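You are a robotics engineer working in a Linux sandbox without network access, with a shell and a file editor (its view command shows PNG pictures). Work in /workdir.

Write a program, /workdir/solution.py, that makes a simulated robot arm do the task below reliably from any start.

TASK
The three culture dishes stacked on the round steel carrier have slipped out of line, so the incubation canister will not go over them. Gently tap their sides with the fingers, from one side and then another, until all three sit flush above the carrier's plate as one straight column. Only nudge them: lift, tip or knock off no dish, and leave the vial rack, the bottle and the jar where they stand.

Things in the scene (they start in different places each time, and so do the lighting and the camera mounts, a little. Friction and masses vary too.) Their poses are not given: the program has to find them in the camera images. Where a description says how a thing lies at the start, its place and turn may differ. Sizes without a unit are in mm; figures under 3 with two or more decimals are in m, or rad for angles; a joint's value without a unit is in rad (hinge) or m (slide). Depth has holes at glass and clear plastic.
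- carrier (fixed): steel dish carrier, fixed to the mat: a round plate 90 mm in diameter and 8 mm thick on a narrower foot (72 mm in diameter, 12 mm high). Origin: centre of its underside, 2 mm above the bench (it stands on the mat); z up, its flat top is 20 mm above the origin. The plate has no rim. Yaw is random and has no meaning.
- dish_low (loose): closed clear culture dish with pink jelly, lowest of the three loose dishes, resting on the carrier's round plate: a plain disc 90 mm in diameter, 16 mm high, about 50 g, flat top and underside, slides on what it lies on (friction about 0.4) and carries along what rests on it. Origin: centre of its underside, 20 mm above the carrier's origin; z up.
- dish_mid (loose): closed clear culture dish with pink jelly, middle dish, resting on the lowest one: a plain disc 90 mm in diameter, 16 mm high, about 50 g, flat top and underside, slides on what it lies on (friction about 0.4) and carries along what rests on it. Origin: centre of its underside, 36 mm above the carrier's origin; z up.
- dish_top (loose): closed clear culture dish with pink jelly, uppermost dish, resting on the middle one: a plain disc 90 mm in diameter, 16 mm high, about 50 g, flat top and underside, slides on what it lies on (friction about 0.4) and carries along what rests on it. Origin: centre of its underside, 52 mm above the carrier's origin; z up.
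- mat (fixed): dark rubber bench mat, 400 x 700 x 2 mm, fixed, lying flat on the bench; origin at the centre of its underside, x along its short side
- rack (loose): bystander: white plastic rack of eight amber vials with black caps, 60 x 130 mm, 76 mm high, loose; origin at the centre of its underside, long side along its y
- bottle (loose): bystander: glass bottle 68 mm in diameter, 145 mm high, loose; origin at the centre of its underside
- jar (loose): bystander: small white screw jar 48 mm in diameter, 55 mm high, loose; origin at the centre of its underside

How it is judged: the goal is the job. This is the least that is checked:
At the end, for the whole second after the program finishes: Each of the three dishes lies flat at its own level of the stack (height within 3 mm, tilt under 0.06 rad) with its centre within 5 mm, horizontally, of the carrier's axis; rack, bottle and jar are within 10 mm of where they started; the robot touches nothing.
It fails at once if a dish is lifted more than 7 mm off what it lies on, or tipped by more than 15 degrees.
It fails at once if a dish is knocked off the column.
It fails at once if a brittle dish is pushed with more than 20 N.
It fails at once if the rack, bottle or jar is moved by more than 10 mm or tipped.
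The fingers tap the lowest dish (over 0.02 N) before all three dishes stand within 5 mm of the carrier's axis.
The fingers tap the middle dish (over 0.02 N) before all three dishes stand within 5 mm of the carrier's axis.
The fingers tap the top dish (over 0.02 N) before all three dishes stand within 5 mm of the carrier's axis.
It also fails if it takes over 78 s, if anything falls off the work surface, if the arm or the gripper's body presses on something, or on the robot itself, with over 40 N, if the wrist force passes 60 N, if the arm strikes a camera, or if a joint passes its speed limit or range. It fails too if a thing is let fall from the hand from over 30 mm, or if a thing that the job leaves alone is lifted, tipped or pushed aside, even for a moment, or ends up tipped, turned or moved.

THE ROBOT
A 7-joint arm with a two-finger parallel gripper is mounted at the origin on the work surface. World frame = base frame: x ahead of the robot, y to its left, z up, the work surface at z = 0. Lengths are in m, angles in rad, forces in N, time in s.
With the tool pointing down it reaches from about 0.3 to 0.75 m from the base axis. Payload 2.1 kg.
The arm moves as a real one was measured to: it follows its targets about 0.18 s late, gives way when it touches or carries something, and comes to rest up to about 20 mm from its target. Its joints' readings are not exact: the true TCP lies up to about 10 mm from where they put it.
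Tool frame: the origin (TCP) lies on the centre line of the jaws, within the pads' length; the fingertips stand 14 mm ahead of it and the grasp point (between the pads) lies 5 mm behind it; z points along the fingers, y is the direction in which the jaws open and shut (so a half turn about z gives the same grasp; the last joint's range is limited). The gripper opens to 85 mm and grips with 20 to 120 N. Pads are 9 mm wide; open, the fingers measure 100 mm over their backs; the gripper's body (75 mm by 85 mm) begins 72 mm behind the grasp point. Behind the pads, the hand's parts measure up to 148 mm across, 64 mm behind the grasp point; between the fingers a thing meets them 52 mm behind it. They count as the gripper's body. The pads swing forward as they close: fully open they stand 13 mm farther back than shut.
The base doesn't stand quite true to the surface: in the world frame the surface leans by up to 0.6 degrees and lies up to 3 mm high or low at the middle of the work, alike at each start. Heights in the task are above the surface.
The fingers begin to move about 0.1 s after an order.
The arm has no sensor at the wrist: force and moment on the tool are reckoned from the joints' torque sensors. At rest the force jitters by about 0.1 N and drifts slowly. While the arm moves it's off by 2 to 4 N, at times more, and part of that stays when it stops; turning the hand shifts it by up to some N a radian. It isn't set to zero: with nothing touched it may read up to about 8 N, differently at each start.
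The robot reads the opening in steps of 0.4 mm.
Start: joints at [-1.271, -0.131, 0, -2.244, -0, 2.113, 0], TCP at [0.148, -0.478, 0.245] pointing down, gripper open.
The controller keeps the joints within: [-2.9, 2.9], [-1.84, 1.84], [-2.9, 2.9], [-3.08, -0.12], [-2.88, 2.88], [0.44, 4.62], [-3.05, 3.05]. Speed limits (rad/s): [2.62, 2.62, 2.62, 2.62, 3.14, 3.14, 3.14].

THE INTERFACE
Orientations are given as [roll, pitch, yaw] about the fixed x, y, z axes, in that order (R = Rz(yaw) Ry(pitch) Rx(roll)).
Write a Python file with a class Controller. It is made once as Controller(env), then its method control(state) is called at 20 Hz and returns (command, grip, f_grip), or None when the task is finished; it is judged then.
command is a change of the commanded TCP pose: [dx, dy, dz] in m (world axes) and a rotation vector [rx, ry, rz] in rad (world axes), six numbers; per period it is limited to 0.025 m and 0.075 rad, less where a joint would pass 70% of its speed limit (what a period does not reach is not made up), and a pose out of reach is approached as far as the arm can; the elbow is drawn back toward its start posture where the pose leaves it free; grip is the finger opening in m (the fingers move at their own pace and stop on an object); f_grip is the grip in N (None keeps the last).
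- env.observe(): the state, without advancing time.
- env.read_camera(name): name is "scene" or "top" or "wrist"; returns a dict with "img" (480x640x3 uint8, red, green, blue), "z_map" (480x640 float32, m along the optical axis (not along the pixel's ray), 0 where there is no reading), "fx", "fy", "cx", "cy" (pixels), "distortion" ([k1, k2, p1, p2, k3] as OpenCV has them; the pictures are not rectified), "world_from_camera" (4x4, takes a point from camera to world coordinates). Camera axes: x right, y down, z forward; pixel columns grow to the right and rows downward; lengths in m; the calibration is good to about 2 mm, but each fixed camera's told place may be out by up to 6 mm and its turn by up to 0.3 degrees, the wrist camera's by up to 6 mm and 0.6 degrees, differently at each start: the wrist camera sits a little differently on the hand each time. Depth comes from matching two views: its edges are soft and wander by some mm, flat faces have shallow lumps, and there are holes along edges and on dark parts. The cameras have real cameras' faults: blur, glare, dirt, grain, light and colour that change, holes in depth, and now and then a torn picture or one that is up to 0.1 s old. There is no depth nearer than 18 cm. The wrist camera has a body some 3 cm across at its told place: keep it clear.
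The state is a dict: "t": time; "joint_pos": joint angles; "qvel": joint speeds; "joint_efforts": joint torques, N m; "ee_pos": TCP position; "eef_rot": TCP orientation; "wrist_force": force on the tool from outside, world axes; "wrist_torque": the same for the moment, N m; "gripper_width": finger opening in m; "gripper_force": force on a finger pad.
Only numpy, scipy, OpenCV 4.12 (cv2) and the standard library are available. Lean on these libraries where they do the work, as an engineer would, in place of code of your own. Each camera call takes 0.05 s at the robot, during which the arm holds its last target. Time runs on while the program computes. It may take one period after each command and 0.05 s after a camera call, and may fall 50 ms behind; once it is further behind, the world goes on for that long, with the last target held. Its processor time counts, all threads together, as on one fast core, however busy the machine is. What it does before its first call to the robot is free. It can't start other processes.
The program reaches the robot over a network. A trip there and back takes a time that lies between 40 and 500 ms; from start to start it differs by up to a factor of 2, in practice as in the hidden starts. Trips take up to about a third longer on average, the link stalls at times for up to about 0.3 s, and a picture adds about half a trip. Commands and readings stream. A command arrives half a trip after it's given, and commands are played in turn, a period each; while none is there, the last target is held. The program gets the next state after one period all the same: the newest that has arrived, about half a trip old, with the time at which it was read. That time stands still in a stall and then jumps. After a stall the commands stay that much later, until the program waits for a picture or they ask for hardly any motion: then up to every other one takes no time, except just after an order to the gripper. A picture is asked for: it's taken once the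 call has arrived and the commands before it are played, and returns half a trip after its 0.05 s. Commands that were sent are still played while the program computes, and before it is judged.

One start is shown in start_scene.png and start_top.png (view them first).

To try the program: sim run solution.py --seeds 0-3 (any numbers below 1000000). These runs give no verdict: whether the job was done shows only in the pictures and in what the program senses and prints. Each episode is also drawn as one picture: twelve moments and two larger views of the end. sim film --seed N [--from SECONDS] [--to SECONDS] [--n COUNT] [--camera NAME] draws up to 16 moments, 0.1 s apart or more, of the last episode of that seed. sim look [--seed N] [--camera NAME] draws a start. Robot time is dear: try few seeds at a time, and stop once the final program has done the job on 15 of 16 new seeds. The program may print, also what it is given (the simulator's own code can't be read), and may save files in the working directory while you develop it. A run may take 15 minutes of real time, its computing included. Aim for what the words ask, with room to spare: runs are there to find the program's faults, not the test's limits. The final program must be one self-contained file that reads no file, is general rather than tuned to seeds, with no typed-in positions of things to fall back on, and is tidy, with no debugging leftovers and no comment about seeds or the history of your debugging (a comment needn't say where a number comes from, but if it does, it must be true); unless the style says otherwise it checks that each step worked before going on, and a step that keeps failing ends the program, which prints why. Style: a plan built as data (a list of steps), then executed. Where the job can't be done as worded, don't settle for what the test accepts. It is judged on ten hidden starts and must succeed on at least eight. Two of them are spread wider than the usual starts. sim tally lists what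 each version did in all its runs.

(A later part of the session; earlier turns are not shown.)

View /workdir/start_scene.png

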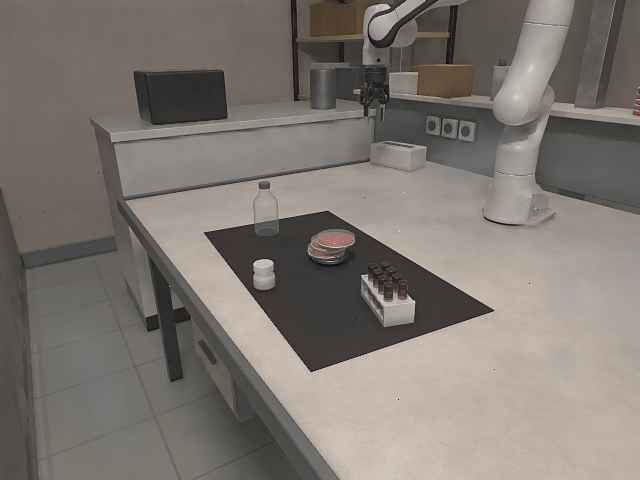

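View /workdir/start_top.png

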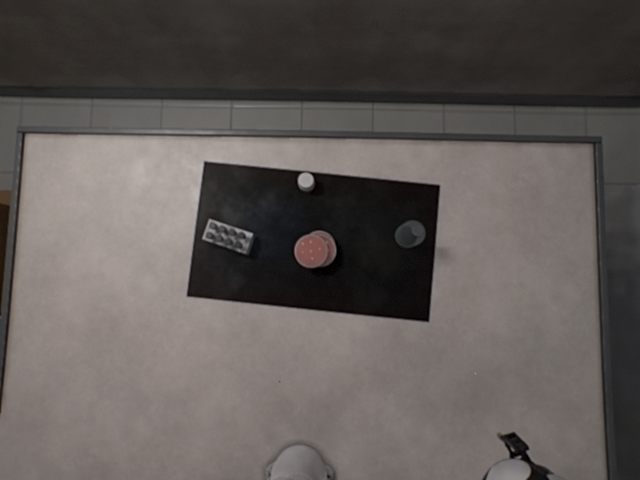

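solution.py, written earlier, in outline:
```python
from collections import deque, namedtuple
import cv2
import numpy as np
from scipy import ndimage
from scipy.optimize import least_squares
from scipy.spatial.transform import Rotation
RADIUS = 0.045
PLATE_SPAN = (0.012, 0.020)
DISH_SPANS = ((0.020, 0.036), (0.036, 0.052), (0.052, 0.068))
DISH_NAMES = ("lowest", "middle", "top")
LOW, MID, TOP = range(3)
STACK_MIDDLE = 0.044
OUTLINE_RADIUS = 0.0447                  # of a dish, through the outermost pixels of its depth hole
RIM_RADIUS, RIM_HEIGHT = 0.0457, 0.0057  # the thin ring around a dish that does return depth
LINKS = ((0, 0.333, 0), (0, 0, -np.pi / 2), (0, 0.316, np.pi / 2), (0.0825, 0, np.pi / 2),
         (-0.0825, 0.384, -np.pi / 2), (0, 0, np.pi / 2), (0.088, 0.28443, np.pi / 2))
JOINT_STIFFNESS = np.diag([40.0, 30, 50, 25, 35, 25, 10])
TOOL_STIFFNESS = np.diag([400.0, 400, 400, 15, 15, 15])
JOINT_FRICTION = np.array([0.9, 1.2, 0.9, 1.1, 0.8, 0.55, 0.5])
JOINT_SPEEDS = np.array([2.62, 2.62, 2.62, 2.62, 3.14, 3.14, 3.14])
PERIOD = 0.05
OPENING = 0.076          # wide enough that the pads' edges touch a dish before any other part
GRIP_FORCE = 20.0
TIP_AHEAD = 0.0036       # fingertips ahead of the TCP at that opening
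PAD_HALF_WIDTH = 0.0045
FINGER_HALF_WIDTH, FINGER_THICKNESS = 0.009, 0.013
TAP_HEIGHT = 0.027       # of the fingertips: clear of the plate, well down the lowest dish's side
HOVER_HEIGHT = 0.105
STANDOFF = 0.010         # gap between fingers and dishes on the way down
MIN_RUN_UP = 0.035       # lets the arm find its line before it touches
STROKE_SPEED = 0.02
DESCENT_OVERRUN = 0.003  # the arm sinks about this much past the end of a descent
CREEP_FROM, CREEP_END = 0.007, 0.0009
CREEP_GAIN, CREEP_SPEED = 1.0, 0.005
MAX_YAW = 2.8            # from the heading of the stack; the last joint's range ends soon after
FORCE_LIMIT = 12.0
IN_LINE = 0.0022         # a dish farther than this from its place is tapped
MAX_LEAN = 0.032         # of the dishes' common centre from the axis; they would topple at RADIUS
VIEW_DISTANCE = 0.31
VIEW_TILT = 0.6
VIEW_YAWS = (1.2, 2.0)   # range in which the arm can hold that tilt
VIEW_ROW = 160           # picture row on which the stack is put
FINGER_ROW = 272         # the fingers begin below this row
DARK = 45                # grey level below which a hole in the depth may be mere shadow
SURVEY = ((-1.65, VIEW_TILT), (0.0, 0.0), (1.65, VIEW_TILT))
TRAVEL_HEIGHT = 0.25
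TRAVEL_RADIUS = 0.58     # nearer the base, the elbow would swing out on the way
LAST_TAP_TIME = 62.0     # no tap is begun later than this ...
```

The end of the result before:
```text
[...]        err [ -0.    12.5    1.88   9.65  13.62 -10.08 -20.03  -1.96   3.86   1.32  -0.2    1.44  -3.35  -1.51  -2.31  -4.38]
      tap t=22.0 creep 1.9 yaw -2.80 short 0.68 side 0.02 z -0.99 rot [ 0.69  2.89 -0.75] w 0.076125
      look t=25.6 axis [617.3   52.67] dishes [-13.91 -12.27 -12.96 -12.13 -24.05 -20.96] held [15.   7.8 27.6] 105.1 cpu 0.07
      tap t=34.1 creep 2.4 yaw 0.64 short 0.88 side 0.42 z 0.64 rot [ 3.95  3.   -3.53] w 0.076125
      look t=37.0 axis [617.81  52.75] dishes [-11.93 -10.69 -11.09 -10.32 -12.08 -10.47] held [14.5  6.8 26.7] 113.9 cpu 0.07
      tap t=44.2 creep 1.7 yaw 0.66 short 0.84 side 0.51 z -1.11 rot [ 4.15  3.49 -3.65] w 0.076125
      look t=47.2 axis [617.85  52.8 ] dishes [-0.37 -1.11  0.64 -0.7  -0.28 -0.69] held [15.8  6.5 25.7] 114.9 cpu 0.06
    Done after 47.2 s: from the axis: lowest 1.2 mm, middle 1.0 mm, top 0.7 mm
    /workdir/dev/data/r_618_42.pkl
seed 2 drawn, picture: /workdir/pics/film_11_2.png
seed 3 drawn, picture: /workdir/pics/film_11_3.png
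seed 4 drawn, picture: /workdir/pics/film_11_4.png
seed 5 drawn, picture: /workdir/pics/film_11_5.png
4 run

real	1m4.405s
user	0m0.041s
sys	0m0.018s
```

```bash
cd /workdir; cat > dev/lg.py <<'E'
import sys,pickle;sys.path.insert(0,'.')
from solution import *
np.set_printoptions(precision=1,suppress=True,linewidth=220)
pics,log,pl=pickle.load(open(sys.argv[1],'rb'));a,b,k=float(sys.argv[2]),float(sys.argv[3]),int(sys.argv[4])
for st,w,tcp,sent,lean,trim in log[::k]:
    if a<=st['t']<=b: print('%.2f'%st['t'],w[:3]*1e3,'%.2f %.2f'%tuple(w[3:]),'e',twist(tcp,hand_pose(w))*1e3,'sent',twist(link_frames(st['joint_pos'])[-1],sent)*1e3,'q',(st['joint_pos']*100).round().astype(int),'qv',(st['qvel']*100).round().astype(int))
E
python3 dev/lg.py dev/data/r_551_-5.pkl 21.5 29 4;echo; python3 dev/lg.py dev/data/r_551_-5.pkl 36.5 50 5; echo;python3 dev/lg.py dev/data/r_607_31.pkl 21 30 5
```

View /workdir/pics/film_11_4.png

```text
21.52 [516.4 -61.6 184.8] 1.19 0.60 e [ 3.7  2.5  2.4 12.5 -9.4 19.5] sent [ 5.7  1.   2.2 14.1  9.6 15.3] q [ -27    0   -9 -232   73  220 -200] qv [ 0  2  4  2  0 -2  0]
21.73 [516.4 -61.6 184.8] 1.19 0.60 e [  2.4   0.6   3.9   9.2 -13.7  13.8] sent [ 4.3 -0.9  3.6 10.6  5.  10.2] q [ -27    1   -9 -231   73  219 -200] qv [ 0  5  0  4  0 -1  0]
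21.93 [516.4 -61.6 184.8] 1.19 0.60 e [  1.6   0.4   5.6   8.5 -16.6  12.7] sent [ 3.5 -0.9  5.3  9.8  1.9  9.6] q [ -27    1   -9 -231   73  219 -200] qv [0 1 1 1 0 0 0]
22.62 [518.4 -57.5 182.3] 1.10 0.58 e [  3.1   2.    2.9  -9.   -8.5 -85.7] sent [   1.9    5.3    4.6  -15.4  -14.1 -107.4] q [ -28    1   -7 -231   73  219 -200] qv [0 0 0 0 0 0 0]
22.81 [523.5 -47.3 176.1] 0.87 0.53 e [   7.3   13.1   -3.1  -50.9   19.9 -310.8] sent [   6.1   16.2   -1.7  -58.1   11.9 -332.5] q [ -29    1   -7 -231   73  220 -200] qv [ 0 -1  4 -5 11 19 10]
23.02 [529.2 -35.8 169.2] 0.60 0.48 e [   4.7   23.8   -4.4  -66.2   52.  -451.7] sent [   3.3   26.9   -3.   -72.7   42.4 -473.5] q [ -28    0   -4 -235   76  230 -190] qv [  8 -17  25 -36  14  86  89]
23.18 [534.8 -24.3 162.3] 0.34 0.42 e [   3.9   26.7   -4.3  -55.4   71.4 -523.5] sent [   1.9   29.7   -2.7  -59.4   60.3 -544.7] q [ -26   -4    1 -242   77  248 -170] qv [ 23 -22  36 -46   0 110 150]
23.39 [540.5 -12.8 155.4] 0.08 0.37 e [   5.2   19.    -5.1  -34.4   85.  -513.9] sent [   2.6   21.1   -3.7  -45.5   75.1 -525.8] q [ -22   -7   10 -251   73  269 -133] qv [  6  -9  46 -32 -62  85 203]
23.61 [546.2  -1.3 148.4] -0.18 0.31 e [  10.1   16.7   -6.8   -5.7   89.1 -544.4] sent [   9.4   14.9   -8.8  -11.9   75.8 -518.1] q [ -23   -8   19 -255   52  282  -86] qv [ -21    0   43  -11 -125   32  225]
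23.80 [551.9  10.2 141.5] -0.44 0.26 e [  15.3   21.5  -12.2   19.9  103.1 -621.4] sent [  16.    16.4  -11.9   14.7   78.6 -524.8] q [ -29   -8   27 -256   27  284  -44] qv [ -37    1   42    0 -133    0  222]
24.00 [557.6  21.7 134.6] -0.70 0.20 e [  21.7   28.9  -14.7   57.5  123.4 -683.8] sent [  21.6   20.9  -11.8   41.9   97.8 -520.4] q [ -35   -7   34 -256    2  284    0] qv [ -13   10   20    6 -109   -3  203]
24.21 [563.2  33.2 127.7] -0.96 0.15 e [  24.1   31.1  -15.4   81.1  135.1 -744.9] sent [  23.3   21.5  -11.2   51.9  108.1 -542. ] q [ -35   -3   36 -252  -15  279   36] qv [  2  21   6  33 -55 -43 151]
24.42 [568.9  44.6 120.7] -1.22 0.10 e [  23.8   34.6  -18.6  103.5  128.4 -798. ] sent [  23.1   26.8  -14.5   67.6  108.7 -602.6] q [ -33    1   36 -244  -23  269   65] qv [ 17  24  -2  37 -24 -47 135]
24.62 [574.6  56.1 113.8] -1.48 0.04 e [  24.8   33.1  -20.6  127.3  111.9 -831.4] sent [  24.4   27.2  -17.    88.4  101.9 -657.9] q [ -28    6   34 -237  -25  260   92] qv [ 29  28 -13  39  -3 -47 138]
24.81 [578.2  63.5 109.3] -1.65 0.01 e [  22.8   28.5  -18.8  131.8   82.2 -746.9] sent [  24.6   26.5  -18.1  120.3   85.5 -686. ] q [ -22   12   31 -229  -25  252  119] qv [ 29  31 -18  40   0 -37 142]
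25.00 [578.8  64.8 108.6] -1.68 -0.00 e [  15.6   19.4  -11.5  102.2   60.2 -511. ] sent [  18.9   20.7  -13.1  107.5   66.1 -534.6] q [ -17   18   28 -222  -23  246  145] qv [ 24  28 -19  31  26 -18 125]
25.22 [578.8  64.8 108.6] -1.68 -0.00 e [   7.4    8.1   -1.9   44.7   50.7 -219.1] sent [  10.6    9.4   -3.6   43.1   58.9 -240.9] q [ -13   23   24 -217  -16  245  169] qv [ 17  18 -16  16  23  -1  81]
25.40 [578.8  64.8 108.6] -1.68 -0.00 e [   3.8    5.9    3.    31.3   47.  -131.8] sent [   6.8    7.2    1.2   28.    56.1 -153.1] q [ -11   25   22 -215  -15  245  177] qv [ 7  4 -8  4  3  0 15]
25.62 [578.8  64.8 108.6] -1.68 -0.00 e [   3.1    6.4    3.1   33.    45.9 -115.7] sent [   6.1    7.7    1.4   29.3   54.9 -137. ] q [  -9   25   20 -215  -14  244  178] qv [ 9  0 -9  1  0 -1  2]
25.80 [578.8  64.8 108.6] -1.68 -0.00 e [   3.     6.2    3.1   35.5   45.4 -114.5] sent [   6.     7.5    1.4   31.8   54.2 -135.6] q [  -8   25   19 -215  -14  244  178] qv [ 8  0 -7  0  2  0  0]
26.00 [578.8  64.8 108.6] -1.68 -0.00 e [   3.1    6.1    3.4   36.5   44.9 -112.4] sent [   6.     7.4    1.7   32.8   53.7 -133.4] q [  -6   25   17 -215  -14  244  178] qv [ 7  0 -7  0  2  0  0]
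26.21 [578.8  64.8 108.6] -1.68 -0.00 e [   3.     6.2    3.6   37.1   44.5 -109.7] sent [   6.     7.5    1.9   33.3   53.4 -130.6] q [  -5   25   16 -215  -13  244  178] qv [ 6  0 -6  0  2  0  0]
26.37 [578.8  64.8 108.6] -1.68 -0.00 e [   3.     6.1    3.7   37.4   44.3 -107.7] sent [   5.9    7.4    2.    33.6   53.1 -128.6] q [  -4   25   15 -215  -13  244  178] qv [ 6  0 -6  0  2  1  0]
26.62 [578.8  64.8 108.6] -1.68 -0.00 e [   3.     6.     3.8   38.    44.1 -105. ] sent [   5.9    7.3    2.1   34.1   52.9 -125.9] q [  -2   25   13 -215  -13  244  178] qv [ 5  0 -5  0  2  0  0]
26.80 [578.8  64.8 108.6] -1.68 -0.00 e [   3.     6.     3.9   38.3   43.9 -103.6] sent [   5.9    7.3    2.2   34.4   52.7 -124.4] q [  -2   25   13 -215  -12  244  178] qv [ 5  0 -4  0  1  0  0]
27.00 [578.8  64.8 108.6] -1.68 -0.00 e [   3.     6.     4.    38.7   43.8 -101.7] sent [   5.9    7.3    2.3   34.7   52.6 -122.4] q [  -1   25   12 -215  -12  244  178] qv [ 5  0 -5  0  1  0  0]
27.22 [578.8  64.8 108.6] -1.68 -0.00 e [  3.    6.    4.   39.   43.6 -99.9] sent [   5.8    7.3    2.4   35.    52.4 -120.5] q [   0   25   11 -215  -12  244  178] qv [ 5  0 -4  0  1  0  0]
27.41 [578.8  64.8 108.6] -1.68 -0.00 e [  3.    5.9   4.1  39.4  43.5 -98.3] sent [   5.8    7.2    2.5   35.3   52.3 -119. ] q [   1   25   10 -215  -12  244  178] qv [ 4  0 -4  0  1  0  0]
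27.62 [578.8  64.8 108.6] -1.68 -0.00 e [  2.9   5.9   4.2  39.7  43.4 -96.8] sent [   5.8    7.2    2.5   35.6   52.2 -117.4] q [   2   25    9 -215  -11  244  178] qv [ 4  0 -4  0  1  0  0]
27.79 [578.8  64.8 108.6] -1.68 -0.00 e [  2.9   5.9   4.2  39.9  43.3 -95.6] sent [   5.8    7.2    2.6   35.9   52.1 -116.2] q [   3   25    9 -215  -11  244  178] qv [ 4  0 -4  0  1  0  0]
28.00 [578.8  64.8 108.6] -1.68 -0.00 e [  2.9   5.9   4.2  40.2  43.2 -94.2] sent [   5.9    6.6    2.6   51.4   56.1 -101.6] q [   3   25    8 -215  -11  244  178] qv [ 3  0 -3  0  1  0  0]
28.20 [578.8  64.8 108.6] -1.68 -0.00 e [  2.9   5.9   4.3  40.5  43.2 -93. ] sent [   5.9    6.6    2.6   51.6   56.  -100.4] q [   4   25    7 -215  -11  244  178] qv [ 3  0 -3  0  1  0  0]
28.36 [578.8  64.8 108.6] -1.68 0.00 e [  3.2   5.5   4.2  38.3  41.5 -89.1] sent [  6.2   6.3   2.6  49.1  54.3 -96.4] q [   4   25    7 -214  -10  244  178] qv [  1   1  -2   6  25 -15   0]
28.62 [578.8  64.8 108. ] -1.68 0.00 e [  0.2   0.1  -3.2  -9.9  -4.5 -21.9] sent [  3.7   0.5  -5.2  -8.1   4.4 -27.8] q [   4   27    6 -208   -2  236  178] qv [  0   8  -2  16   6 -11   1]
28.79 [578.8  64.8  99.6] -1.68 0.00 e [ -2.2   0.  -10.8 -13.   -7.3 -15.1] sent [ -1.1   0.1 -14.7 -15.6 -13.6 -22. ] q [   4   28    6 -207   -2  235  178] qv [0 4 0 2 0 0 1]

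36.65 [595.4  65.4 184.6] -1.67 0.60 e [ 1.7 -1.4  2.2  5.3 -9.3 16. ] sent [ -0.7  -2.7   3.3  -1.6 -18.1  35.8] q [  41   41   -9 -172  -53  182  223] qv [ 5  0 -4  0  0  0  0]
37.33 [596.4  61.5 181.4] -1.48 0.57 e [  2.   -4.1  -2.2  36.9  -4.8 206.7] sent [  0.1  -6.4  -0.8  41.3  -1.4 237.5] q [  43   41  -11 -172  -53  182  223] qv [0 0 0 0 0 5 0]
37.56 [598.1  54.7 175.7] -1.14 0.53 e [ -4.7 -14.4  -6.2  55.1   4.6 453.3] sent [ -6.6 -16.5  -4.9  53.9   7.9 484.3] q [  43   40  -11 -175  -54  189  216] qv [ -1 -22  -4 -39 -18  59 -56]
37.82 [599.8  48.  170. ] -0.81 0.48 e [-12.4 -15.2  -7.8  58.   27.3 529.7] sent [-14.7 -17.   -6.5  53.4  28.5 560.4] q [  40   31  -11 -190  -61  209  198] qv [-16 -43  -1 -73 -27  95 -82]
38.05 [601.5  41.2 164.3] -0.48 0.44 e [ -6.2 -14.9 -12.2  66.8  52.6 703.4] sent [ -8.7 -16.6 -10.7  57.6  51.4 733.4] q [  38   23  -12 -202  -64  222  186] qv [-11 -25   0 -44 -15  69 -77]
38.32 [603.2  34.4 158.6] -0.14 0.39 e [ -9.6 -17.9 -11.1  43.1  71.3 711.1] sent [-13.  -19.1  -9.4  38.1  66.4 736.1] q [  32   16  -12 -216  -66  247  155] qv [ -32  -25   -4  -53    0   98 -144]
38.58 [605.   27.7 153. ] 0.19 0.35 e [ -6.6 -12.9 -10.9  18.8  81.4 698.1] sent [-10.5 -13.7  -9.   19.2  72.6 716.7] q [  23   11  -13 -228  -56  270  109] qv [ -27  -12    0  -34   88   67 -213]
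38.81 [606.7  20.9 147.3] 0.52 0.30 e [ -2.1 -13.6 -12.1 -15.1  81.8 767. ] sent [ -4.6 -13.7 -11.7 -16.8  66.8 746.5] q [  18   10  -11 -233  -30  279   58] qv [ -24   -2   16  -10  133   17 -225]
39.08 [608.4  14.1 141.6] 0.86 0.26 e [  1.1 -17.8 -15.5 -52.3  87.2 809. ] sent [  3.5 -16.4 -15.9 -45.5  81.9 729.1] q [  11   10   -6 -233    3  280   -1] qv [ -28    0   22    0  107   -2 -218]
39.31 [610.1   7.4 135.9] 1.19 0.21 e [  9.3 -17.3 -16.5 -77.4  98.8 874.8] sent [ 12.3 -15.1 -16.1 -58.1  96.7 761. ] q [   5   10   -2 -232   21  275  -46] qv [ -26    5   15   15   47  -36 -162]
39.57 [611.8   0.6 130.2] 1.52 0.17 e [  9.6 -18.4 -18.  -88.5  80.1 922.1] sent [ 12.6 -16.7 -17.7 -64.7  83.3 825.7] q [  -1   14    1 -225   26  263  -81] qv [ -21   21   10   40    5  -53 -121]
39.81 [613.5  -6.2 124.5] 1.86 0.13 e [   7.2  -20.1  -18.9 -110.9   51.7  970.3] sent [ 10.  -19.1 -18.9 -87.8  61.7 898. ] q [  -6   19    4 -215   26  251 -111] qv [ -19   22   10   36    0  -47 -130]
40.08 [615.2 -12.9 118.8] 2.19 0.08 e [   6.2  -22.4  -18.3 -137.8    9.   943.1] sent [   8.6  -22.3  -18.4 -125.5   29.4  893.5] q [ -11   25    6 -206   25  239 -146] qv [ -15   23   10   34  -22  -39 -127]
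40.31 [617.  -19.7 113.1] 2.52 0.04 e [   5.4  -22.2  -17.5 -140.   -28.7  943.3] sent [   7.7  -22.8  -17.9 -132.1   -6.3  917.3] q [ -14   30    9 -199   18  232 -175] qv [  -8   19    8   26  -35  -23 -118]
40.58 [618.2 -24.6 109.1] 2.76 0.00 e [   3.7  -19.5  -14.  -110.6  -45.1  800.3] sent [   7.   -21.3  -16.  -111.7  -34.6  827.7] q [ -15   34   11 -194    9  228 -206] qv [  -7   11    9   11  -28   -4 -123]
40.81 [618.3 -25.1 108.6] 2.79 0.00 e [  2.7 -13.2  -8.3 -81.5 -31.3 495.2] sent [  6.4 -14.9 -11.  -82.  -28.7 521.6] q [ -17   36   13 -193    4  228 -236] qv [ -10    4    9    2  -21    0 -131]
41.08 [618.3 -25.1 108.6] 2.79 0.00 e [  1.3  -5.7  -4.2 -66.1 -13.1 182.6] sent [  4.9  -7.4  -7.1 -62.9 -14.3 208.4] q [ -20   37   15 -193    0  229 -266] qv [ -3   3   2   0  -4   9 -63]
41.32 [618.3 -25.1 108.6] 2.79 0.00 e [ -1.2  -4.7  -2.7 -65.7  -3.1 117.8] sent [  2.4  -6.3  -5.7 -61.6  -5.1 143.2] q [ -20   37   15 -193    0  231 -272] qv [ 0  0  0  0  0  1 -8]
41.58 [618.3 -25.1 108.6] 2.79 0.00 e [ -1.6  -4.6  -2.8 -65.7  -1.4 109.5] sent [  2.   -6.2  -5.8 -61.4  -3.4 134.7] q [ -20   37   15 -193    0  231 -273] qv [ 0  0  0  0  0  0 -1]
41.83 [618.3 -25.1 108.6] 2.79 0.00 e [ -1.7  -4.6  -2.8 -65.1  -1.2 107.5] sent [  2.   -6.1  -5.7 -60.8  -3.2 132.6] q [ -20   37   15 -193    0  231 -273] qv [ 3  0 -3  0  0  0 -1]
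42.08 [618.3 -25.1 108.6] 2.79 0.00 e [ -1.6  -4.1  -2.5 -61.8  -1.3 105.9] sent [  2.   -5.6  -5.4 -57.4  -3.3 131. ] q [ -19   37   14 -193    0  231 -273] qv [ 4  0 -4  0  0  0  0]
42.32 [618.3 -25.1 108.6] 2.79 0.00 e [ -1.6  -3.5  -2.2 -58.5  -1.4 104.7] sent [  2.   -5.1  -5.1 -54.1  -3.3 129.6] q [ -18   37   13 -193    0  231 -273] qv [ 4  0 -3  0  0  0 -1]
42.57 [618.3 -25.1 108.6] 2.79 0.00 e [ -1.5  -2.9  -2.  -55.4  -1.5 103.6] sent [  2.   -4.5  -4.9 -51.   -3.4 128.4] q [ -17   37   12 -193    0  231 -274] qv [ 3  0 -3  0  0  0  0]
42.82 [618.3 -25.1 108.6] 2.79 0.00 e [ -1.5  -2.4  -1.8 -52.7  -1.6 102.7] sent [  2.1  -3.9  -4.7 -48.3  -3.4 127.4] q [ -17   37   12 -193    0  231 -274] qv [ 2  0 -3  0  0  0  0]
43.08 [618.3 -25.1 108.6] 2.79 0.00 e [ -1.4  -2.   -1.6 -50.2  -1.8 101.8] sent [  2.1  -3.5  -4.5 -45.7  -3.5 126.4] q [ -16   37   11 -193    0  231 -274] qv [ 2  0 -3  0  0  0  0]
43.33 [618.3 -25.1 108.6] 2.79 0.00 e [ -1.4  -1.7  -1.4 -48.9  -1.9 101.4] sent [  2.1  -3.3  -4.3 -44.4  -3.6 126. ] q [ -15   37   10 -193    0  231 -274] qv [ 2  0 -3  0  1  0 -1]
43.58 [618.3 -25.1 108.6] 2.79 0.00 e [ -1.4  -1.7  -1.3 -48.8  -1.9 101.4] sent [  2.1  -3.3  -4.2 -44.5  -3.6 126. ] q [ -15   37   10 -193    0  231 -274] qv [ 2  0 -2  0  1  0 -1]
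43.79 [618.3 -25.1 108.6] 2.79 0.00 e [ -1.4  -1.7  -1.2 -48.8  -2.  101.4] sent [ -3.8  -1.9  -0.7 -65.   -9.5 107.7] q [ -14   37    9 -193    1  231 -274] qv [ 2  0 -2  0  1  0 -1]
44.07 [618.3 -25.1 108.6] 2.79 0.00 e [ -1.4  -1.7  -1.1 -48.7  -2.1 101.5] sent [ -3.8  -1.9  -0.6 -64.9  -9.6 107.8] q [ -14   37    9 -193    1  231 -274] qv [ 2  0 -1  0  1  0 -1]
44.32 [618.3 -25.1 108.6] 2.79 0.00 e [ -3.   -2.8   0.1 -18.9   7.   24.6] sent [ -6.1  -3.1   1.  -31.4  -2.2  30.4] q [ -12   37    8 -193   -3  232 -279] qv [ 10   0  -3  -3 -10   5  -6]
44.57 [618.3 -25.1  99.6] 2.79 0.00 e [ -2.6  -6.   -7.7 -12.4   7.4   4.4] sent [ -3.7  -7.6 -11.3 -29.2   3.8  10.4] q [ -11   37    7 -194   -3  233 -279] qv [ 1  0 -2  0  0  0 -3]
44.83 [618.3 -25.1  79.2] 2.79 0.00 e [ -2.5  -3.4 -28.  -10.9   7.7   2. ] sent [ -4.2  -6.  -31.6 -30.8   5.6   2.4] q [ -11   37    7 -194   -3  233 -280] qv [ 0  0 -1 -1  0  0 -2]
45.07 [618.3 -25.1  58.2] 2.79 0.00 e [ -1.3  -2.6 -43.4  -9.6   6.2   1.9] sent [ -3.3  -5.9 -47.  -32.1   5.1  -2.8] q [ -10   38    6 -194   -3  234 -280] qv [ 3  7 -3 -4  0 11  0]
45.33 [618.3 -25.1  41.9] 2.79 0.00 e [ -0.3  -1.6 -38.8  -7.3   4.7   1.7] sent [ -2.6  -5.3 -42.4 -31.7   4.   -5.5] q [ -10   41    5 -195   -3  238 -280] qv [ 2 16 -3 -3 -1 18  0]
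45.49 [617.  -24.7  34.3] 2.79 -0.00 e [ -1.2  -0.2 -30.8  -5.8   3.1   1.6] sent [ -3.6  -4.  -34.4 -30.9   2.4  -7.1] q [  -9   44    5 -196   -4  241 -280] qv [ 2 16 -3 -1 -1 17  0]
45.82 [612.8 -23.1  33.1] 2.79 -0.00 e [-5.1  2.1 -8.  -3.8  1.5  1.3] sent [-10.2  -1.4  -6.  -28.6  -3.8  -4.4] q [  -8   48    4 -196   -4  245 -280] qv [ 2 10 -2  0  0 10  0]
46.07 [608.2 -21.4  32.6] 2.79 -0.00 e [-9.1  3.6  0.4 -2.6  1.2  0.6] sent [-14.3   0.3   2.4 -26.5  -4.   -2.9] q [  -8   50    4 -196   -4  247 -280] qv [ 1  1 -1 -4  0  5  0]
46.33 [603.6 -19.8  32.1] 2.79 -0.00 e [-11.8   3.6   2.4  -2.3   4.1  -2.2] sent [-17.3   0.4   4.8 -25.   -1.1  -4.4] q [  -8   50    4 -197   -4  248 -280] qv [ 2 -2  0 -6  0  4  0]
46.58 [599.  -18.1  31.7] 2.79 -0.00 e [-12.3   3.5   2.4  -1.8   4.2  -5.1] sent [-17.9   0.2   5.6 -23.5  -0.9  -6.5] q [  -7   49    4 -199   -4  249 -280] qv [ 2 -5  0 -8  0  3  0]
46.81 [594.4 -16.4  31.2] 2.79 -0.00 e [-12.4   3.8   1.8  -1.2   4.   -7.5] sent [-18.1   0.4   5.5 -22.   -1.   -8.9] q [  -7   48    3 -201   -4  250 -280] qv [ 1 -5  0 -8  0  3  0]
47.04 [590.  -14.8  30.8] 2.79 -0.00 e [-12.3   4.2   1.   -0.7   3.6  -9.5] sent [-18.2   0.9   5.1 -20.6  -1.3 -11.4] q [  -7   47    3 -203   -4  251 -280] qv [ 1 -5  0 -8  0  3  1]
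47.29 [588.  -14.1  30.6] 2.79 -0.00 e [ -9.9   3.6   0.8  -0.1   4.4 -11.9] sent [-15.9   0.4   5.1 -19.4  -0.3 -15.5] q [  -7   46    3 -204   -4  251 -280] qv [ 1 -4  0 -7  0  3  0]
47.57 [586.8 -13.6  30.6] 2.79 -0.00 e [ -6.1   2.6   0.7   0.6   4.3 -14.5] sent [-12.2  -0.5   5.2 -18.   -0.2 -21.3] q [  -6   44    3 -206   -4  252 -280] qv [ 1 -4 -1 -7  0  3  0]
47.82 [585.7 -13.2  30.6] 2.79 -0.00 e [ -4.1   2.3   0.7   1.3   3.5 -16. ] sent [-10.4  -0.5   5.2 -17.   -0.8 -25.9] q [  -6   44    3 -208   -4  253 -280] qv [ 1 -2 -1 -3  0  1  0]
48.08 [584.5 -12.8  30.6] 2.79 -0.00 e [ -3.9   2.7   0.6   2.1   3.4 -16.3] sent [-10.5   0.3   5.1 -15.9  -0.9 -29.6] q [  -6   43    3 -208   -4  253 -280] qv [ 1 -1 -1 -2  0  1  0]
48.32 [583.3 -12.3  30.6] 2.79 -0.00 e [ -3.9   3.    0.6   2.9   3.3 -16.9] sent [-10.7   1.2   5.1 -14.9  -1.  -33.4] q [  -6   43    3 -209   -4  253 -280] qv [ 1 -1 -1 -2  0  1  0]
48.58 [582.1 -11.9  30.6] 2.79 -0.00 e [ -3.6   3.    0.6   3.8   3.1 -18. ] sent [-10.6   1.8   5.1 -13.6  -1.2 -38.2] q [  -5   43    3 -209   -4  253 -280] qv [ 2 -1 -1 -2  0  1  0]
48.83 [581.1 -11.5  30.6] 2.79 -0.00 e [ -3.1   2.9   0.6   4.6   2.9 -18.5] sent [-10.2   2.1   5.1 -12.2  -1.5 -42.5] q [  -5   42    2 -210   -4  253 -280] qv [ 2 -1 -1 -2  0  1  1]
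49.06 [580.5 -11.3  30.6] 2.79 -0.00 e [ -2.5   2.4   0.5   5.3   2.9 -16.1] sent [ -9.6   2.1   5.1 -10.8  -1.6 -43.6] q [  -5   42    2 -210   -4  254 -280] qv [ 1 -1 -1 -2  0  1  2]
49.33 [581.  -11.5  30.6] 2.79 -0.00 e [ -0.6   1.4   0.5   5.9   2.8 -12.8] sent [ -4.9   1.2   3.6  -8.3   4.4 -39. ] q [  -4   42    2 -211   -4  254 -279] qv [ 1 -1  0 -1  0  1  2]
49.58 [587.1 -13.7  30.6] 2.79 -0.00 e [ 6.3 -1.3  0.5  6.4  2.7 -9.7] sent [  6.   -3.3   0.2  -1.2  20.  -20. ] q [  -4   42    2 -211   -4  254 -279] qv [ 0 -1  0 -1  0  0  2]
49.82 [594.1 -16.3  36.7] 2.79 -0.00 e [13.5 -3.9  6.6  6.5  2.6 -8.5] sent [ 11.2  -6.9  11.6   5.8  14.7 -13.8] q [  -4   42    2 -211   -4  254 -279] qv [0 0 0 0 1 0 0]

21.18 [571.5 -17.5 184.8] 1.25 0.60 e [  3.5   1.9   2.6  15.7 -19.1  22.6] sent [  4.9   1.4   4.9  18.9 -10.7  23.7] q [ -30   12    5 -217   72  221 -193] qv [0 1 2 0 0 0 0]
21.76 [573.1 -16.  183.7] 1.19 0.59 e [  5.1   2.3   3.    5.7 -17.6 -35.7] sent [  3.5   5.5   4.9   0.4 -22.3 -58.5] q [ -30   12    5 -217   72  221 -193] qv [0 0 0 0 0 0 0]
22.01 [581.   -9.2 178.5] 0.92 0.55 e [   9.1    8.5   -1.6  -29.6    6.4 -289.6] sent [   7.4   11.5    0.2  -34.4   -2.1 -312.3] q [ -30   12    6 -218   73  223 -192] qv [  4  -1   6 -10  13  37  28]
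22.26 [590.5  -1.  172.1] 0.58 0.50 e [   5.    12.9    1.3  -35.1   27.6 -419.8] sent [   2.7   15.8    3.2  -37.9   16.8 -442.4] q [ -26   10    8 -224   76  241 -175] qv [ 25 -15  14 -39   8 103 116]
22.51 [600.    7.3 165.8] 0.25 0.45 e [   5.3    6.9    1.1  -23.3   40.7 -427.4] sent [   1.9    9.1    3.4  -34.2   30.2 -441.1] q [ -18    7   12 -234   75  268 -137] qv [ 30  -9  15 -34 -47  97 190]
22.76 [609.5  15.5 159.4] -0.08 0.40 e [  12.1    6.9   -0.9    2.3   41.4 -479.3] sent [  10.8    6.2   -2.9   -1.8   29.  -450.9] q [ -13    6   14 -240   49  285  -83] qv [  13   -1    0  -13 -127   37  214]
23.01 [619.   23.8 153.1] -0.42 0.35 e [  19.8   11.8   -6.6   16.7   57.2 -592.1] sent [  17.8    8.    -6.2   12.3   31.1 -451.6] q [ -10    6   12 -241   16  288  -31] qv [  21    2  -23    0 -138    1  215]
23.25 [628.5  32.  146.7] -0.75 0.30 e [  28.    15.6   -8.6   38.3   88.9 -707.6] sent [  24.     9.1   -5.6   17.8   57.8 -460.8] q [  -3    8    5 -240  -12  288   17] qv [ 32  11 -26  15 -84 -14 170]
23.50 [638.   40.3 140.4] -1.08 0.25 e [  31.2   16.5  -10.2   53.1   97.7 -821.8] sent [  25.9    9.1   -5.9   16.8   64.2 -523.3] q [   5   11    0 -233  -26  279   54] qv [ 29  17 -17  35 -36 -46 132]
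23.75 [647.5  48.5 134. ] -1.42 0.20 e [  33.8   17.8  -12.8   76.3   89.2 -899.7] sent [  28.9   11.3   -8.7   31.    64.3 -618.5] q [  12   16   -4 -224  -32  267   86] qv [ 27  23 -13  42  -8 -56 129]
24.01 [657.   56.8 127.7] -1.75 0.15 e [  34.8   18.4  -13.6  106.    61.1 -901.1] sent [  30.    12.9   -9.8   58.7   52.1 -642.2] q [  18   24   -7 -211  -32  251  121] qv [ 22  34 -11  55   0 -60 139]
24.25 [666.5  65.  121.3] -2.08 0.10 e [  33.4   19.8  -13.2  132.5   26.7 -894.2] sent [  28.9   15.2   -9.6   89.7   34.3 -657. ] q [  22   32  -10 -198  -27  238  151] qv [ 13  35 -10  54  34 -48 117]
24.48 [676.   73.3 115. ] -2.42 0.05 e [  32.2   20.6  -12.3  137.3   -9.4 -894.2] sent [  28.1   16.6   -9.   100.9    9.5 -679. ] q [  25   40  -12 -186  -19  229  178] qv [  7  31  -9  45  37 -31 116]
24.76 [683.8  80.1 109.7] -2.69 0.01 e [  27.4   18.8   -9.4  121.   -35.2 -776.7] sent [  25.3   16.7   -7.5   99.9  -16.3 -640.2] q [  26   47  -15 -176   -9  223  211] qv [  6  23  -9  30  32 -12 122]
25.01 [685.5  81.5 108.6] -2.75 0.00 e [  17.8   12.    -3.1   91.8  -18.7 -476.8] sent [  20.6   13.7   -4.6   88.5  -21.  -504.2] q [  28   52  -17 -170   -2  222  242] qv [  8  15 -10  16  25   0 130]
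25.23 [685.5  81.5 108.6] -2.75 0.00 e [  11.5    5.1    2.7   73.4   -3.5 -185.6] sent [  14.     7.     1.3   66.7   -1.2 -213.3] q [  30   55  -19 -167    2  222  269] qv [ 5  9 -3  9  7  0 72]
25.49 [685.5  81.5 108.6] -2.75 0.00 e [   9.1    3.3    4.3   73.1    0.4 -113.9] sent [  11.7    5.2    2.9   65.9    3.5 -141.6] q [  30   56  -19 -166    2  222  276] qv [0 0 0 1 0 0 7]
25.76 [685.5  81.5 108.6] -2.75 0.00 e [   8.6    3.2    3.7   73.     2.  -105.8] sent [  11.1    5.1    2.3   65.8    5.2 -133.5] q [  30   56  -19 -166    2  222  277] qv [0 0 0 0 0 0 1]
25.98 [685.5  81.5 108.6] -2.75 0.00 e [   8.7    2.7    3.9   71.9    1.8 -103.9] sent [  11.2    4.6    2.4   64.6    5.1 -131.5] q [  30   56  -19 -166    2  222  277] qv [-2  0  3  0  0  0  1]
26.25 [685.5  81.5 108.6] -2.75 0.00 e [   8.8    1.8    4.2   67.2    1.2 -102.1] sent [  11.3    3.7    2.8   59.8    4.7 -129.5] q [  29   56  -18 -166    2  222  277] qv [-3  0  3  0  0  0  0]
26.50 [685.5  81.5 108.6] -2.75 0.00 e [   8.7    1.1    4.5   62.9    0.8 -100.8] sent [  11.2    2.9    3.    55.5    4.6 -127.9] q [  29   56  -17 -166    2  222  277] qv [-3  0  4  0  0  0  0]
26.75 [685.5  81.5 108.6] -2.75 0.00 e [  8.7   0.2   4.7  58.6   0.5 -99.6] sent [  11.2    2.1    3.3   51.1    4.5 -126.5] q [  28   56  -17 -166    2  222  278] qv [-3  0  3  0  0  0  0]
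27.00 [685.5  81.5 108.6] -2.75 0.00 e [  8.6  -0.    4.8  57.2   0.3 -99.3] sent [  11.1    1.8    3.4   49.7    4.3 -126.1] q [  27   56  -16 -166    2  222  278] qv [-3  0  3  0 -2  0  1]
27.25 [685.5  81.5 108.6] -2.75 0.00 e [  8.5  -0.1   4.9  57.2   0.2 -99.5] sent [  11.     1.8    3.5   49.7    4.2 -126.1] q [  27   56  -15 -166    2  222  278] qv [-2  0  3  0 -2  0  1]
27.51 [685.5  81.5 108.6] -2.75 0.00 e [  8.4  -0.1   5.   57.2   0.1 -99.6] sent [  11.     1.8    3.6   49.8    4.  -126.1] q [  26   56  -14 -166    1  222  278] qv [-2  0  2  0 -1  0  1]
27.76 [685.5  81.5 108.6] -2.75 0.00 e [  8.4  -0.1   5.2  57.2   0.  -99.8] sent [  10.9    1.7    3.7   49.8    3.9 -126.1] q [  25   56  -14 -166    1  222  278] qv [-2  0  2  0 -1  0  2]
28.01 [685.5  81.5 108.6] -2.75 0.00 e [  8.3  -0.1   5.2  57.2  -0.  -99.9] sent [  11.1    0.6    3.6   69.5   10.6 -108.3] q [  25   56  -13 -166    0  222  279] qv [-2  0  2  0 -1  0  1]
28.25 [685.5  81.5 108.6] -2.75 0.00 e [  7.7   0.    5.   55.8   1.  -91.5] sent [ 10.5   0.7   3.4  68.   11.6 -99.8] q [  24   56  -13 -166    0  222  280] qv [-9  2  7  7  5  0 29]
28.50 [685.5  81.5 108.6] -2.75 0.00 e [ -3.1   5.1  -0.6  17.2   5.2 -10.4] sent [ -0.6   5.9  -2.3  28.8  15.9 -18.8] q [  21   58  -11 -161    4  220  283] qv [-10   5   3  10   4  -4   2]
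28.76 [685.5  81.5 108.6] -2.75 0.00 e [-5.1  5.5  0.2 13.1  4.7 -0.1] sent [-3.7  7.5 -1.5 27.6 15.9 -8.5] q [  20   58  -11 -160    4  219  284] qv [0 1 3 0 0 0 3]
29.01 [685.5  81.5 102.6] -2.75 0.00 e [-4.6  2.8 -5.2 11.1  3.7  0.7] sent [-4.9  5.5 -8.5 32.9  2.5 -6.4] q [  20   58  -10 -160    4  219  284] qv [0 0 0 0 0 0 1]
29.24 [685.5  81.5  83.4] -2.75 0.00 e [ -4.4   1.9 -24.1   9.8   3.2   0.4] sent [ -7.5   4.6 -27.7  34.6   0.2  -2.9] q [  20   58  -10 -160    4  219  285] qv [-2  1  2  0  0  1  0]
29.50 [685.5  81.5  62.4] -2.75 0.00 e [ -2.6   1.7 -35.9   6.1  -0.3   2.4] sent [ -6.6   4.6 -39.4  32.5  -3.3   3.2] q [  19   59   -9 -161    4  221  285] qv [-2  7  3 -8  0 15  0]
29.76 [685.5  81.5  44.5] -2.75 0.00 e [ -0.6   1.8 -30.5   4.8  -1.3   3.4] sent [ -5.    4.9 -33.9  32.   -4.5   7.5] q [  19   62   -9 -163    4  226  285] qv [-2 13  2 -5  1 17  0]
29.98 [684.7  81.2  35.3] -2.75 -0.00 e [ -0.5   1.2 -20.1   4.3  -1.8   3.1] sent [ -5.1   4.6 -23.4  32.   -5.1   9.5] q [  18   65   -8 -164    5  229  285] qv [-2 12  2 -2  0 13  0]
```

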